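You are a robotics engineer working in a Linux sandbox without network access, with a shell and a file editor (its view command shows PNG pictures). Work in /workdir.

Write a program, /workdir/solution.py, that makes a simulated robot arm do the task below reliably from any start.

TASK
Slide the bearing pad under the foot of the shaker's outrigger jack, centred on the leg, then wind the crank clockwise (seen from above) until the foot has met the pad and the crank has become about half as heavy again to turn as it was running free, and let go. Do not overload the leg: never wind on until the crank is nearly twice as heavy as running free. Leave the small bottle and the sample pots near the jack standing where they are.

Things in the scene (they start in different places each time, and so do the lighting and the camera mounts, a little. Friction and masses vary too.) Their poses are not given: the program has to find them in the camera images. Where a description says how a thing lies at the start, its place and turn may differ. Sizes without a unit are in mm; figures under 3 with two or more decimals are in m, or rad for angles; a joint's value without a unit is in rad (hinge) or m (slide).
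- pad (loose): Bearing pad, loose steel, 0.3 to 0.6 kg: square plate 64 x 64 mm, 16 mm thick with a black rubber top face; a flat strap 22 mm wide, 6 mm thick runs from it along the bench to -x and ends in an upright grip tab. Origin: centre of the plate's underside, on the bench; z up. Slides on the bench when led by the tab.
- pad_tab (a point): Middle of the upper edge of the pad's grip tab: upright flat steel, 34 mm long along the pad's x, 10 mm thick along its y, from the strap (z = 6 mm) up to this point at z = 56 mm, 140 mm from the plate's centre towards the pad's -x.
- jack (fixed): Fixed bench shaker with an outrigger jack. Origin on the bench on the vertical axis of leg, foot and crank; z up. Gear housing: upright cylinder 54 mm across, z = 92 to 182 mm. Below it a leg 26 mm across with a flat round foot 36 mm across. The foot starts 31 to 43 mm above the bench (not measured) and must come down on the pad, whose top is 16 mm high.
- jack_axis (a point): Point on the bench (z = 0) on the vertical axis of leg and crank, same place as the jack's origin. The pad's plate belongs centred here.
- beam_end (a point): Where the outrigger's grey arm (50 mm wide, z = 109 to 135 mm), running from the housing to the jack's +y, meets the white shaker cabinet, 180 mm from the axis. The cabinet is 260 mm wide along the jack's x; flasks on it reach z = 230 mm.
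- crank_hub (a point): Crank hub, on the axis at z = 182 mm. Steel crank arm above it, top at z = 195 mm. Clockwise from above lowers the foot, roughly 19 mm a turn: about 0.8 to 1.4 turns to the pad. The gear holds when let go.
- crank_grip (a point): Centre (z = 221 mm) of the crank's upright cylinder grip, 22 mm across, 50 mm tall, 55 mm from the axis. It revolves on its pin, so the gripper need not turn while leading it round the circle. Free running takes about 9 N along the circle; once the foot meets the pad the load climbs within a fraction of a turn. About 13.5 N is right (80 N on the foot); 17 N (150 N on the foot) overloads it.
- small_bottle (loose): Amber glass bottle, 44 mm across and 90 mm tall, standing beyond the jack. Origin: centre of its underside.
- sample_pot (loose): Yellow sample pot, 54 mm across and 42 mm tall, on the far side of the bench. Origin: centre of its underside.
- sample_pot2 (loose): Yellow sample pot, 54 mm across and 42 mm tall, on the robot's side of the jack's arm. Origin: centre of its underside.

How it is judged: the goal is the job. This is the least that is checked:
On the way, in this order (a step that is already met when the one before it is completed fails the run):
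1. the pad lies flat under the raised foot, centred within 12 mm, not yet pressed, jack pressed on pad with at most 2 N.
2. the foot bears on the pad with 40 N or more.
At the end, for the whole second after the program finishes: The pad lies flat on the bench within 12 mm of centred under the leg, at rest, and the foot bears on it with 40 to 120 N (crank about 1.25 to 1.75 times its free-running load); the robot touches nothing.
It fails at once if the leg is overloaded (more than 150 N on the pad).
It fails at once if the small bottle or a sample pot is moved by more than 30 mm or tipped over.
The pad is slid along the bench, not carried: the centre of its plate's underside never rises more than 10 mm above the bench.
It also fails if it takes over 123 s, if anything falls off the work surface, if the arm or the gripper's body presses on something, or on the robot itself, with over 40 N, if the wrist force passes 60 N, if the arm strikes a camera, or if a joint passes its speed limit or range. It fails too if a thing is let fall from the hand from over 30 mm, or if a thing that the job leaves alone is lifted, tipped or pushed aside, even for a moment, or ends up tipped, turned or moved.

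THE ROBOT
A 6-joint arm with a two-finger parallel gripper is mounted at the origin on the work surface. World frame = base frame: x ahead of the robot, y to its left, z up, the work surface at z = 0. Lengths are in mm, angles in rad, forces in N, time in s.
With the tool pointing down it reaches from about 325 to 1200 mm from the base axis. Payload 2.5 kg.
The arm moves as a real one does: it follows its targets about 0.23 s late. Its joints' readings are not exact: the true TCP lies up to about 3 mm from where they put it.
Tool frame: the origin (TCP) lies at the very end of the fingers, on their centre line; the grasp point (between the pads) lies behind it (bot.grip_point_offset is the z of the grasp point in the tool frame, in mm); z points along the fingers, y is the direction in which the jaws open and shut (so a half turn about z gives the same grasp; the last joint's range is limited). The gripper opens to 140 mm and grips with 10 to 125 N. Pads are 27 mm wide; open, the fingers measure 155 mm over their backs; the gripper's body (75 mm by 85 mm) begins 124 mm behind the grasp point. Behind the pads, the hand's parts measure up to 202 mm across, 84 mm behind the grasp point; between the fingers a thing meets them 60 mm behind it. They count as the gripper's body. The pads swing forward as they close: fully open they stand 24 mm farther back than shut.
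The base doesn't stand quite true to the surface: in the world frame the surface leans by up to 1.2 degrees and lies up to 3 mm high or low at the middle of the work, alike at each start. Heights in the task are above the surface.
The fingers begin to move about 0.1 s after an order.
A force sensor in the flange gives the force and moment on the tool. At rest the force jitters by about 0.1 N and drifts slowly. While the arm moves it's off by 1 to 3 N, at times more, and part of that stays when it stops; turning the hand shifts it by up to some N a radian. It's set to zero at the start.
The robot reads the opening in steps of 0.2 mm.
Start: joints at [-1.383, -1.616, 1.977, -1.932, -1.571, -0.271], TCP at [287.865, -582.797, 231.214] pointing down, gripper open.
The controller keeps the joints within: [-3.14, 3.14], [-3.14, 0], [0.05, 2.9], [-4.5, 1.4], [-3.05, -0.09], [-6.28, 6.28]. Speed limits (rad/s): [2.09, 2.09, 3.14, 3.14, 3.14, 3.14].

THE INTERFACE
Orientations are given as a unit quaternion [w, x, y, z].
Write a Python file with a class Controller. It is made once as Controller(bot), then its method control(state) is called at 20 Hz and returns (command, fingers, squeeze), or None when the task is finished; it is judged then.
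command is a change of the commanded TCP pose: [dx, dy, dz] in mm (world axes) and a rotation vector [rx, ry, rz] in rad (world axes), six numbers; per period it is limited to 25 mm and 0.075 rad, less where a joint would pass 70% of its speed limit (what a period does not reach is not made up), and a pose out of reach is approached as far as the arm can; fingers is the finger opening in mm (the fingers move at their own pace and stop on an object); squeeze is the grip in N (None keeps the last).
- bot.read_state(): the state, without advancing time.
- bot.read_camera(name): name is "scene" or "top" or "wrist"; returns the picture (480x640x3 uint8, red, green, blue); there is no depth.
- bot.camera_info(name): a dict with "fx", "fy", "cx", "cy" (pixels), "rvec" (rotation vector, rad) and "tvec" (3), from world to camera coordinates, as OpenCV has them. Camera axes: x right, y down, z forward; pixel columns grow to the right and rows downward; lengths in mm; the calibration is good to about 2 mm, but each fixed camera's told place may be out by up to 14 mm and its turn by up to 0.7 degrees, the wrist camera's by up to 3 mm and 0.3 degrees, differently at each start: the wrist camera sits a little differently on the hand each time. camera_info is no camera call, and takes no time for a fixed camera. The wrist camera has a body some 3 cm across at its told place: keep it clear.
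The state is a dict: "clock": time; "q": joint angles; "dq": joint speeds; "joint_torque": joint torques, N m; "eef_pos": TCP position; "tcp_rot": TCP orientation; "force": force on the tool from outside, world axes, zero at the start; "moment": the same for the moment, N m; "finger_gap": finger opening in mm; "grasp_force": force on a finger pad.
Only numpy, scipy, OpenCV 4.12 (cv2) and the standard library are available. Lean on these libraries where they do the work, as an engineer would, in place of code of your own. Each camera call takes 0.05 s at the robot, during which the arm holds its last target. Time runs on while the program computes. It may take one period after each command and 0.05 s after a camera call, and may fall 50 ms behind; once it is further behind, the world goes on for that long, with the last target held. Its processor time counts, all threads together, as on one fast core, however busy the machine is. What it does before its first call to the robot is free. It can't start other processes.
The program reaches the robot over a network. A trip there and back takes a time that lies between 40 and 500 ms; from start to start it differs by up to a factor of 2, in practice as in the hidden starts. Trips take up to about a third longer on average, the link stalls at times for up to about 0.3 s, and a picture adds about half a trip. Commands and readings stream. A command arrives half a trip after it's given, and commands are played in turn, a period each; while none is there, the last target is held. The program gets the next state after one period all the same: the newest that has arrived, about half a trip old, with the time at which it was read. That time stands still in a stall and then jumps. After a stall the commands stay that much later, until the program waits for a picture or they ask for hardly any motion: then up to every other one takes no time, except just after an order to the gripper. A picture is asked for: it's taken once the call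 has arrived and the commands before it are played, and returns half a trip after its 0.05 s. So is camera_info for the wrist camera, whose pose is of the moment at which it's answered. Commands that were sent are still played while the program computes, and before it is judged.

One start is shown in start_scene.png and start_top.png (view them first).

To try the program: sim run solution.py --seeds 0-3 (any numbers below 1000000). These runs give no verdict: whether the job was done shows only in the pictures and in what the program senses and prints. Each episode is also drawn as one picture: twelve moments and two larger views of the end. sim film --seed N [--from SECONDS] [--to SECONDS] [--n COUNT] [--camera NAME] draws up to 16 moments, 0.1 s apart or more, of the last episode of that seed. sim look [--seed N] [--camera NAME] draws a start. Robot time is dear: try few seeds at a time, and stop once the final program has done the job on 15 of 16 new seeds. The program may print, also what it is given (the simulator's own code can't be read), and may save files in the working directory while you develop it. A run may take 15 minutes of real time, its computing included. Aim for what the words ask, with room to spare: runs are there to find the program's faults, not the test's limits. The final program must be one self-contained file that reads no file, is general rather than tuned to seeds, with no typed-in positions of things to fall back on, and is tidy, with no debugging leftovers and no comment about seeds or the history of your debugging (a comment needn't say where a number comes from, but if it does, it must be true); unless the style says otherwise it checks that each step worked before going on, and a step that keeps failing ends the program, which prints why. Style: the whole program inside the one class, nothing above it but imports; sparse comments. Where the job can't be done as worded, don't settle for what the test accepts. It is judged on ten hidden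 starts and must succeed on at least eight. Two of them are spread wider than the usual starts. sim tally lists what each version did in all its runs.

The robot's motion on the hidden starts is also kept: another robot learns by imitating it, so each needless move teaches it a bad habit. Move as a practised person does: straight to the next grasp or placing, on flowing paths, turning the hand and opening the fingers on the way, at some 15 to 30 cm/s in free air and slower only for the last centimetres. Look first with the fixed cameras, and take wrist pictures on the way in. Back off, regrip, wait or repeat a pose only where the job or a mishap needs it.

View /workdir/start_scene.png

View /workdir/start_top.png

```bash
cd /workdir; ls -la; sim --help; sim run --help; sim look --help; sim film --help; nproc
```

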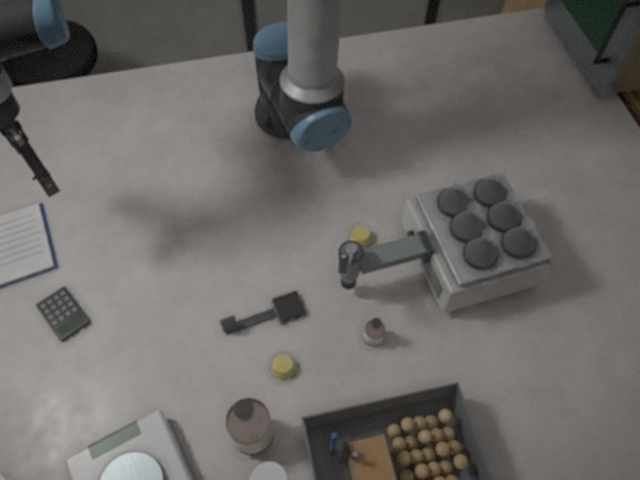

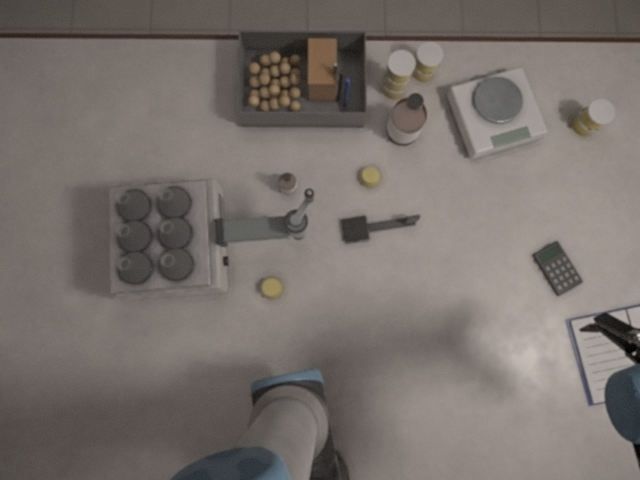

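```text
total 712
drwxr-xr-x  3 agent agent   4096 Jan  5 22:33 .
drwxr-xr-x 23 root  root    4096 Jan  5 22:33 ..
drwxr-xr-x  2 agent agent   4096 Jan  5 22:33 pics
-rw-r--r--  1 agent agent 363311 Jan  1  1970 start_scene.png
-rw-r--r--  1 agent agent 349282 Jan  1  1970 start_top.png
usage: sim [-h] {run,look,film,tally} ...

positional arguments:
  {run,look,film,tally}

options:
  -h, --help            show this help message and exit
usage: sim run [-h] [--seeds SEEDS] [--film] program

positional arguments:
  program

options:
  -h, --help     show this help message and exit
  --seeds SEEDS
  --film
usage: sim look [-h] [--seed SEED] [--camera CAMERA]

options:
  -h, --help       show this help message and exit
  --seed SEED
  --camera CAMERA
usage: sim film [-h] [--seed SEED] [--from START] [--to STOP] [--n N]
                [--camera CAMERA]

options:
  -h, --help       show this help message and exit
  --seed SEED
  --from START
  --to STOP
  --n N
  --camera CAMERA
4
```

```bash
cd /workdir; mkdir -p d; cat > probe.py <<'E'
import numpy as np, cv2, pickle, time, os
class Controller:
    def __init__(s,bot):
        s.bot=bot
    def control(s,st):
        d={'st':st}
        for n in ['scene','top','wrist']:
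            d[n]=s.bot.read_camera(n); d[n+'_i']=s.bot.camera_info(n); print(n,d[n+'_i'],s.bot.read_state()['clock'])
        print(st,s.bot.grip_point_offset,[a for a in dir(s.bot) if a[0]!='_'])
        f='d/p%d.pk'%(time.time()*1000); print(f)
        pickle.dump(d,open(f,'wb'))
E
sim run probe.py --seeds 0-7; ls d pics
```

```text
seed 0: ran (3.0 s)
  peaks (forces smoothed over 0.04 s; joint_speed as a share of its limit): {'wrist_N': 0.03, 'joint_speed': 0.0}
  printed:
    scene {'fx': 590.6886774803529, 'fy': 590.6886774803529, 'cx': 318.74746541044044, 'cy': 241.2213118701676, 'rvec': array([ 2.09429643,  1.7002349 , -0.45162776]), 'tvec': array([ -91.59988845, -389.55507659, 1671.0816366 ])} 0.3333
    top {'fx': 516.7315188662191, 'fy': 516.7315188662191, 'cx': 321.3971083121653, 'cy': 239.54596770974592, 'rvec': array([ 2.1158876 , -2.14206361,  0.20601897]), 'tvec': array([ -34.33730594,  582.3129089 , 1183.94111531])} 0.8
    wrist {'fx': 344.6227710663136, 'fy': 344.6227710663136, 'cx': 321.1738865748117, 'cy': 241.93661682951816, 'rvec': array([-0.69661405,  2.98744644,  0.35675945]), 'tvec': array([ -8.99022177, 602.33167331, 613.23130066])} 1.5583
    {'clock': 0.0, 'q': array([-1.38300837, -1.61630443,  1.97741572, -1.93189681, -1.57079979,
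           -0.27102155]), 'dq': array([ 6.00178334e-04, -2.56908306e-04, -4.06996798e-04, -7.71072242e-04,
           -9.10625548e-05,  1.60426637e-05]), 'joint_torque': array([ 7.22917131e-02, -4.06431280e+01, -4.45537928e+01, -4.25542922e+00,
           -1.13229069e-02,  3.48891396e-03]), 'eef_pos': array([ 287.85808198, -582.78902042,  231.20571731]), 'tcp_rot': array([-2.80584263e-06,  8.49376552e-01, -5.27787336e-01, -4.93523800e-06]), 'force': array([0., 0., 0.]), 'moment': array([-7.63415985e-05, -1.07415068e-03,  6.49764917e-04]), 'grasp_force': 0.0, 'finger_gap': 139.944} -18.8 ['IKError', 'camera_info', 'grip_point_offset', 'read_camera', 'read_state']
    d/p1799188463013.pk
seed 1: ran (2.48 s)
  peaks (forces smoothed over 0.04 s; joint_speed as a share of its limit): {'wrist_N': 0.03, 'joint_speed': 0.0}
  printed:
    scene {'fx': 590.6886774803529, 'fy': 590.6886774803529, 'cx': 318.74746541044044, 'cy': 241.2213118701676, 'rvec': array([ 2.11326171,  1.64964402, -0.44728105]), 'tvec': array([-121.60425729, -397.86264346, 1639.65462518])} 0.2333
    top {'fx': 516.7315188662191, 'fy': 516.7315188662191, 'cx': 321.3971083121653, 'cy': 239.54596770974592, 'rvec': array([ 2.09835334, -2.14037712,  0.20394953]), 'tvec': array([  -4.95355724,  568.65762536, 1198.3722114 ])} 0.5667
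    wrist {'fx': 344.6227710663136, 'fy': 344.6227710663136, 'cx': 321.1738865748117, 'cy': 241.93661682951816, 'rvec': array([-0.69661363,  2.98744665,  0.35675948]), 'tvec': array([ -8.98739793, 602.33186131, 613.23162148])} 1.0833
    {'clock': 0.0, 'q': array([-1.38299827, -1.61629517,  1.97740164, -1.93190686, -1.57079694,
           -0.27099485]), 'dq': array([-6.03618316e-05,  2.08726443e-04, -2.66114968e-04, -4.13282835e-04,
            1.74701454e-03,  8.49492662e-04]), 'joint_torque': array([ 7.41811509e-02, -4.06545535e+01, -4.45494804e+01, -4.25413528e+00,
           -1.69475231e-03,  8.11751985e-03]), 'eef_pos': array([ 287.86721714, -582.79771366,  231.21033953]), 'tcp_rot': array([ 1.70304646e-06,  8.49372169e-01, -5.27794390e-01,  1.15111131e-06]), 'force': array([0., 0., 0.]), 'moment': array([0.01245002, 0.00829953, 0.0046913 ]), 'grasp_force': 0.0, 'finger_gap': 139.944} -18.8 ['IKError', 'camera_info', 'grip_point_offset', 'read_camera', 'read_state']
    d/p1799188462925.pk
seed 2: ran (3.0 s)
  peaks (forces smoothed over 0.04 s; joint_speed as a share of its limit): {'wrist_N': 0.03, 'joint_speed': 0.0}
  printed:
    scene {'fx': 590.6886774803529, 'fy': 590.6886774803529, 'cx': 318.74746541044044, 'cy': 241.2213118701676, 'rvec': array([ 2.09456153,  1.71114389, -0.46778646]), 'tvec': array([ -80.86669937, -413.96659172, 1660.01726572])} 0.3333
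    top {'fx': 516.7315188662191, 'fy': 516.7315188662191, 'cx': 321.3971083121653, 'cy': 239.54596770974592, 'rvec': array([ 2.15171149, -2.11751857,  0.23843151]), 'tvec': array([ -48.80216893,  586.88243018, 1209.01603661])} 0.8
    wrist {'fx': 344.6227710663136, 'fy': 344.6227710663136, 'cx': 321.1738865748117, 'cy': 241.93661682951816, 'rvec': array([-0.69661405,  2.98744644,  0.35675945]), 'tvec': array([ -8.98153516, 602.33088869, 613.23025602])} 1.5583
    {'clock': 0.0, 'q': array([-1.38298468, -1.61629483,  1.97740814, -1.93189775, -1.57080792,
           -0.27098675]), 'dq': array([-1.79478066e-04, -3.87649445e-04,  1.15698425e-03, -2.88917694e-05,
            1.28417849e-03, -6.86317388e-04]), 'joint_torque': array([ 7.23230136e-02, -4.06622338e+01, -4.45541333e+01, -4.25560292e+00,
           -1.05323062e-02, -6.27252151e-03]), 'eef_pos': array([ 287.86995664, -582.78774596,  231.2047819 ]), 'tcp_rot': array([-4.46090932e-07,  8.49373618e-01, -5.27792059e-01, -8.29015447e-06]), 'force': array([0., 0., 0.]), 'moment': array([-0.00019112,  0.00180872,  0.00136394]), 'grasp_force': 0.0, 'finger_gap': 139.944} -18.8 ['IKError', 'camera_info', 'grip_point_offset', 'read_camera', 'read_state']
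    d/p1799188463017.pk
seed 3: ran (3.14 s)
  peaks (forces smoothed over 0.04 s; joint_speed as a share of its limit): {'wrist_N': 0.03, 'joint_speed': 0.0}
  printed:
    scene {'fx': 590.6886774803529, 'fy': 590.6886774803529, 'cx': 318.74746541044044, 'cy': 241.2213118701676, 'rvec': array([ 2.10443179,  1.70279863, -0.46582444]), 'tvec': array([ -75.38194258, -420.57410292, 1662.59444129])} 0.3583
    top {'fx': 516.7315188662191, 'fy': 516.7315188662191, 'cx': 321.3971083121653, 'cy': 239.54596770974592, 'rvec': array([ 2.16586585, -2.11485512,  0.17227371]), 'tvec': array([ -32.90629669,  557.4838582 , 1226.37470538])} 0.875
    wrist {'fx': 344.6227710663136, 'fy': 344.6227710663136, 'cx': 321.1738865748117, 'cy': 241.93661682951816, 'rvec': array([-0.6966137 ,  2.98744639,  0.35675945]), 'tvec': array([ -8.98750283, 602.33188157, 613.23179214])} 1.6917
    {'clock': 0.0, 'q': array([-1.38299447, -1.61629664,  1.97739805, -1.9318989 , -1.57078335,
           -0.27100017]), 'dq': array([-0.00033678,  0.0005176 ,  0.00065409,  0.00016125,  0.0005167 ,
           -0.000462  ]), 'joint_torque': array([ 6.50305525e-02, -4.06751374e+01, -4.45560962e+01, -4.24582783e+00,
           -6.42075178e-03, -1.24576703e-03]), 'eef_pos': array([ 287.87406947, -582.79479758,  231.21265459]), 'tcp_rot': array([-3.96441269e-06,  8.49374575e-01, -5.27790518e-01,  5.16976575e-06]), 'force': array([0., 0., 0.]), 'moment': array([-0.00980121,  0.00153514,  0.00747171]), 'grasp_force': 0.0, 'finger_gap': 139.944} -18.8 ['IKError', 'camera_info', 'grip_point_offset', 'read_camera', 'read_state']
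    d/p1799188463030.pk
seed 4: ran (2.61 s)
  peaks (forces smoothed over 0.04 s; joint_speed as a share of its limit): {'wrist_N': 0.03, 'joint_speed': 0.0}
  printed:
    scene {'fx': 590.6886774803529, 'fy': 590.6886774803529, 'cx': 318.74746541044044, 'cy': 241.2213118701676, 'rvec': array([ 2.08636387,  1.68454617, -0.48646618]), 'tvec': array([ -98.76558714, -363.65742437, 1675.08292836])} 0.2667
    top {'fx': 516.7315188662191, 'fy': 516.7315188662191, 'cx': 321.3971083121653, 'cy': 239.54596770974592, 'rvec': array([ 2.1218475 , -2.10954566,  0.19684752]), 'tvec': array([ -21.68157523,  572.05894943, 1197.58281708])} 0.6333
    wrist {'fx': 344.6227710663136, 'fy': 344.6227710663136, 'cx': 321.1738865748117, 'cy': 241.93661682951816, 'rvec': array([-0.69661365,  2.98744663,  0.35675928]), 'tvec': array([ -8.98833786, 602.33206595, 613.2317887 ])} 1.2083
    {'clock': 0.0, 'q': array([-1.38299589, -1.61629475,  1.97740529, -1.9318908 , -1.57079483,
           -0.27100086]), 'dq': array([ 1.81288207e-05,  2.66534211e-04,  2.77868355e-04, -7.99897380e-04,
            2.64526538e-04,  2.43257427e-04]), 'joint_torque': array([ 7.08035043e-02, -4.06689941e+01, -4.45561352e+01, -4.25214769e+00,
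           -1.83244196e-02, -4.76420790e-03]), 'eef_pos': array([ 287.86789084, -582.7892105 ,  231.20576346]), 'tcp_rot': array([-6.41513701e-06,  8.49374383e-01, -5.27790828e-01, -4.88721314e-06]), 'force': array([0., 0., 0.]), 'moment': array([ 0.00173866, -0.00325187,  0.01521715]), 'grasp_force': 0.0, 'finger_gap': 139.944} -18.8 ['IKError', 'camera_info', 'grip_point_offset', 'read_camera', 'read_state']
    d/p1799188466477.pk
seed 5: ran (2.77 s)
  peaks (forces smoothed over 0.04 s; joint_speed as a share of its limit): {'wrist_N': 0.03, 'joint_speed': 0.0}
  printed:
    scene {'fx': 590.6886774803529, 'fy': 590.6886774803529, 'cx': 318.74746541044044, 'cy': 241.2213118701676, 'rvec': array([ 2.09193072,  1.70972846, -0.45463206]), 'tvec': array([ -75.00683093, -412.70630925, 1661.29085094])} 0.2917
    top {'fx': 516.7315188662191, 'fy': 516.7315188662191, 'cx': 321.3971083121653, 'cy': 239.54596770974592, 'rvec': array([ 2.11652579, -2.15807712,  0.22172838]), 'tvec': array([ -28.37945438,  567.34997454, 1191.78550789])} 0.7
    wrist {'fx': 344.6227710663136, 'fy': 344.6227710663136, 'cx': 321.1738865748117, 'cy': 241.93661682951816, 'rvec': array([-0.69661376,  2.98744647,  0.3567594 ]), 'tvec': array([ -8.98299176, 602.33086157, 613.230104  ])} 1.35
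    {'clock': 0.0, 'q': array([-1.38299371, -1.61630545,  1.97740266, -1.9319143 , -1.57079291,
           -0.27101354]), 'dq': array([ 3.82079543e-04,  1.04843629e-03,  8.38770847e-05, -1.22607335e-03,
            9.99788063e-04,  1.02416102e-06]), 'joint_torque': array([ 7.16653421e-02, -4.06849631e+01, -4.45648623e+01, -4.24813181e+00,
           -2.06629345e-02,  4.06015013e-03]), 'eef_pos': array([ 287.87159584, -582.79769468,  231.21700543]), 'tcp_rot': array([ 6.48550990e-06,  8.49378305e-01, -5.27784515e-01,  8.28553024e-06]), 'force': array([0., 0., 0.]), 'moment': array([-0.01464485, -0.00515075, -0.00124941]), 'grasp_force': 0.0, 'finger_gap': 139.944} -18.8 ['IKError', 'camera_info', 'grip_point_offset', 'read_camera', 'read_state']
    d/p1799188466465.pk
seed 6: ran (2.9 s)
  peaks (forces smoothed over 0.04 s; joint_speed as a share of its limit): {'wrist_N': 0.03, 'joint_speed': 0.0}
  printed:
    scene {'fx': 590.6886774803529, 'fy': 590.6886774803529, 'cx': 318.74746541044044, 'cy': 241.2213118701676, 'rvec': array([ 2.1132738 ,  1.68244379, -0.44795413]), 'tvec': array([-108.81661735, -402.00869988, 1663.10171489])} 0.3167
    top {'fx': 516.7315188662191, 'fy': 516.7315188662191, 'cx': 321.3971083121653, 'cy': 239.54596770974592, 'rvec': array([ 2.15593924, -2.11977397,  0.19743304]), 'tvec': array([ -54.45861421,  578.19089094, 1202.05663109])} 0.7583
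    wrist {'fx': 344.6227710663136, 'fy': 344.6227710663136, 'cx': 321.1738865748117, 'cy': 241.93661682951816, 'rvec': array([-0.69661367,  2.98744656,  0.35675932]), 'tvec': array([ -8.98764273, 602.33210622, 613.2319069 ])} 1.4667
    {'clock': 0.0, 'q': array([-1.38300927, -1.61630711,  1.9774023 , -1.93190323, -1.57081128,
           -0.27098849]), 'dq': array([-0.00039385,  0.00086389,  0.00061993, -0.00087532,  0.00039938,
            0.00031452]), 'joint_torque': array([ 6.80941514e-02, -4.06699137e+01, -4.45547098e+01, -4.24398254e+00,
           -2.19367805e-03,  3.89981139e-03]), 'eef_pos': array([ 287.85530161, -582.7996116 ,  231.21695472]), 'tcp_rot': array([ 9.37550058e-06,  8.49367587e-01, -5.27801764e-01, -1.53329537e-06]), 'force': array([0., 0., 0.]), 'moment': array([ 0.00181137, -0.00980056,  0.00675785]), 'grasp_force': 0.0, 'finger_gap': 139.944} -18.8 ['IKError', 'camera_info', 'grip_point_offset', 'read_camera', 'read_state']
    d/p1799188466585.pk
seed 7: ran (2.46 s)
  peaks (forces smoothed over 0.04 s; joint_speed as a share of its limit): {'wrist_N': 0.03, 'joint_speed': 0.0}
  printed:
    scene {'fx': 590.6886774803529, 'fy': 590.6886774803529, 'cx': 318.74746541044044, 'cy': 241.2213118701676, 'rvec': array([ 2.13297049,  1.65232564, -0.46552345]), 'tvec': array([-101.26599976, -396.21607315, 1631.81044284])} 0.2333
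    top {'fx': 516.7315188662191, 'fy': 516.7315188662191, 'cx': 321.3971083121653, 'cy': 239.54596770974592, 'rvec': array([ 2.14471415, -2.0756357 ,  0.20809235]), 'tvec': array([ -34.31420766,  572.94988249, 1179.7897202 ])} 0.5583
    wrist {'fx': 344.6227710663136, 'fy': 344.6227710663136, 'cx': 321.1738865748117, 'cy': 241.93661682951816, 'rvec': array([-0.69661372,  2.98744654,  0.35675956]), 'tvec': array([ -8.98694944, 602.33293086, 613.23346217])} 1.0667
    {'clock': 0.0, 'q': array([-1.38300557, -1.6162944 ,  1.97740014, -1.93191818, -1.57079475,
           -0.27101027]), 'dq': array([-2.58374139e-04,  7.64268110e-05,  6.00030319e-04, -2.87505328e-04,
            1.49743529e-03, -5.36097191e-04]), 'joint_torque': array([ 7.05772627e-02, -4.06600902e+01, -4.45617719e+01, -4.23567320e+00,
           -1.72085267e-02, -1.21132989e-02]), 'eef_pos': array([ 287.86466065, -582.80454068,  231.21219575]), 'tcp_rot': array([ 5.39374738e-06,  8.49374312e-01, -5.27790941e-01,  6.03308256e-06]), 'force': array([0., 0., 0.]), 'moment': array([ 0.01154923, -0.00402557, -0.01066345]), 'grasp_force': 0.0, 'finger_gap': 139.944} -18.8 ['IKError', 'camera_info', 'grip_point_offset', 'read_camera', 'read_state']
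    d/p1799188466390.pk
8 run
d:
p1799188462925.pk
p1799188463013.pk
p1799188463017.pk
p1799188463030.pk
p1799188466390.pk
p1799188466465.pk
p1799188466477.pk
p1799188466585.pk

pics:
```

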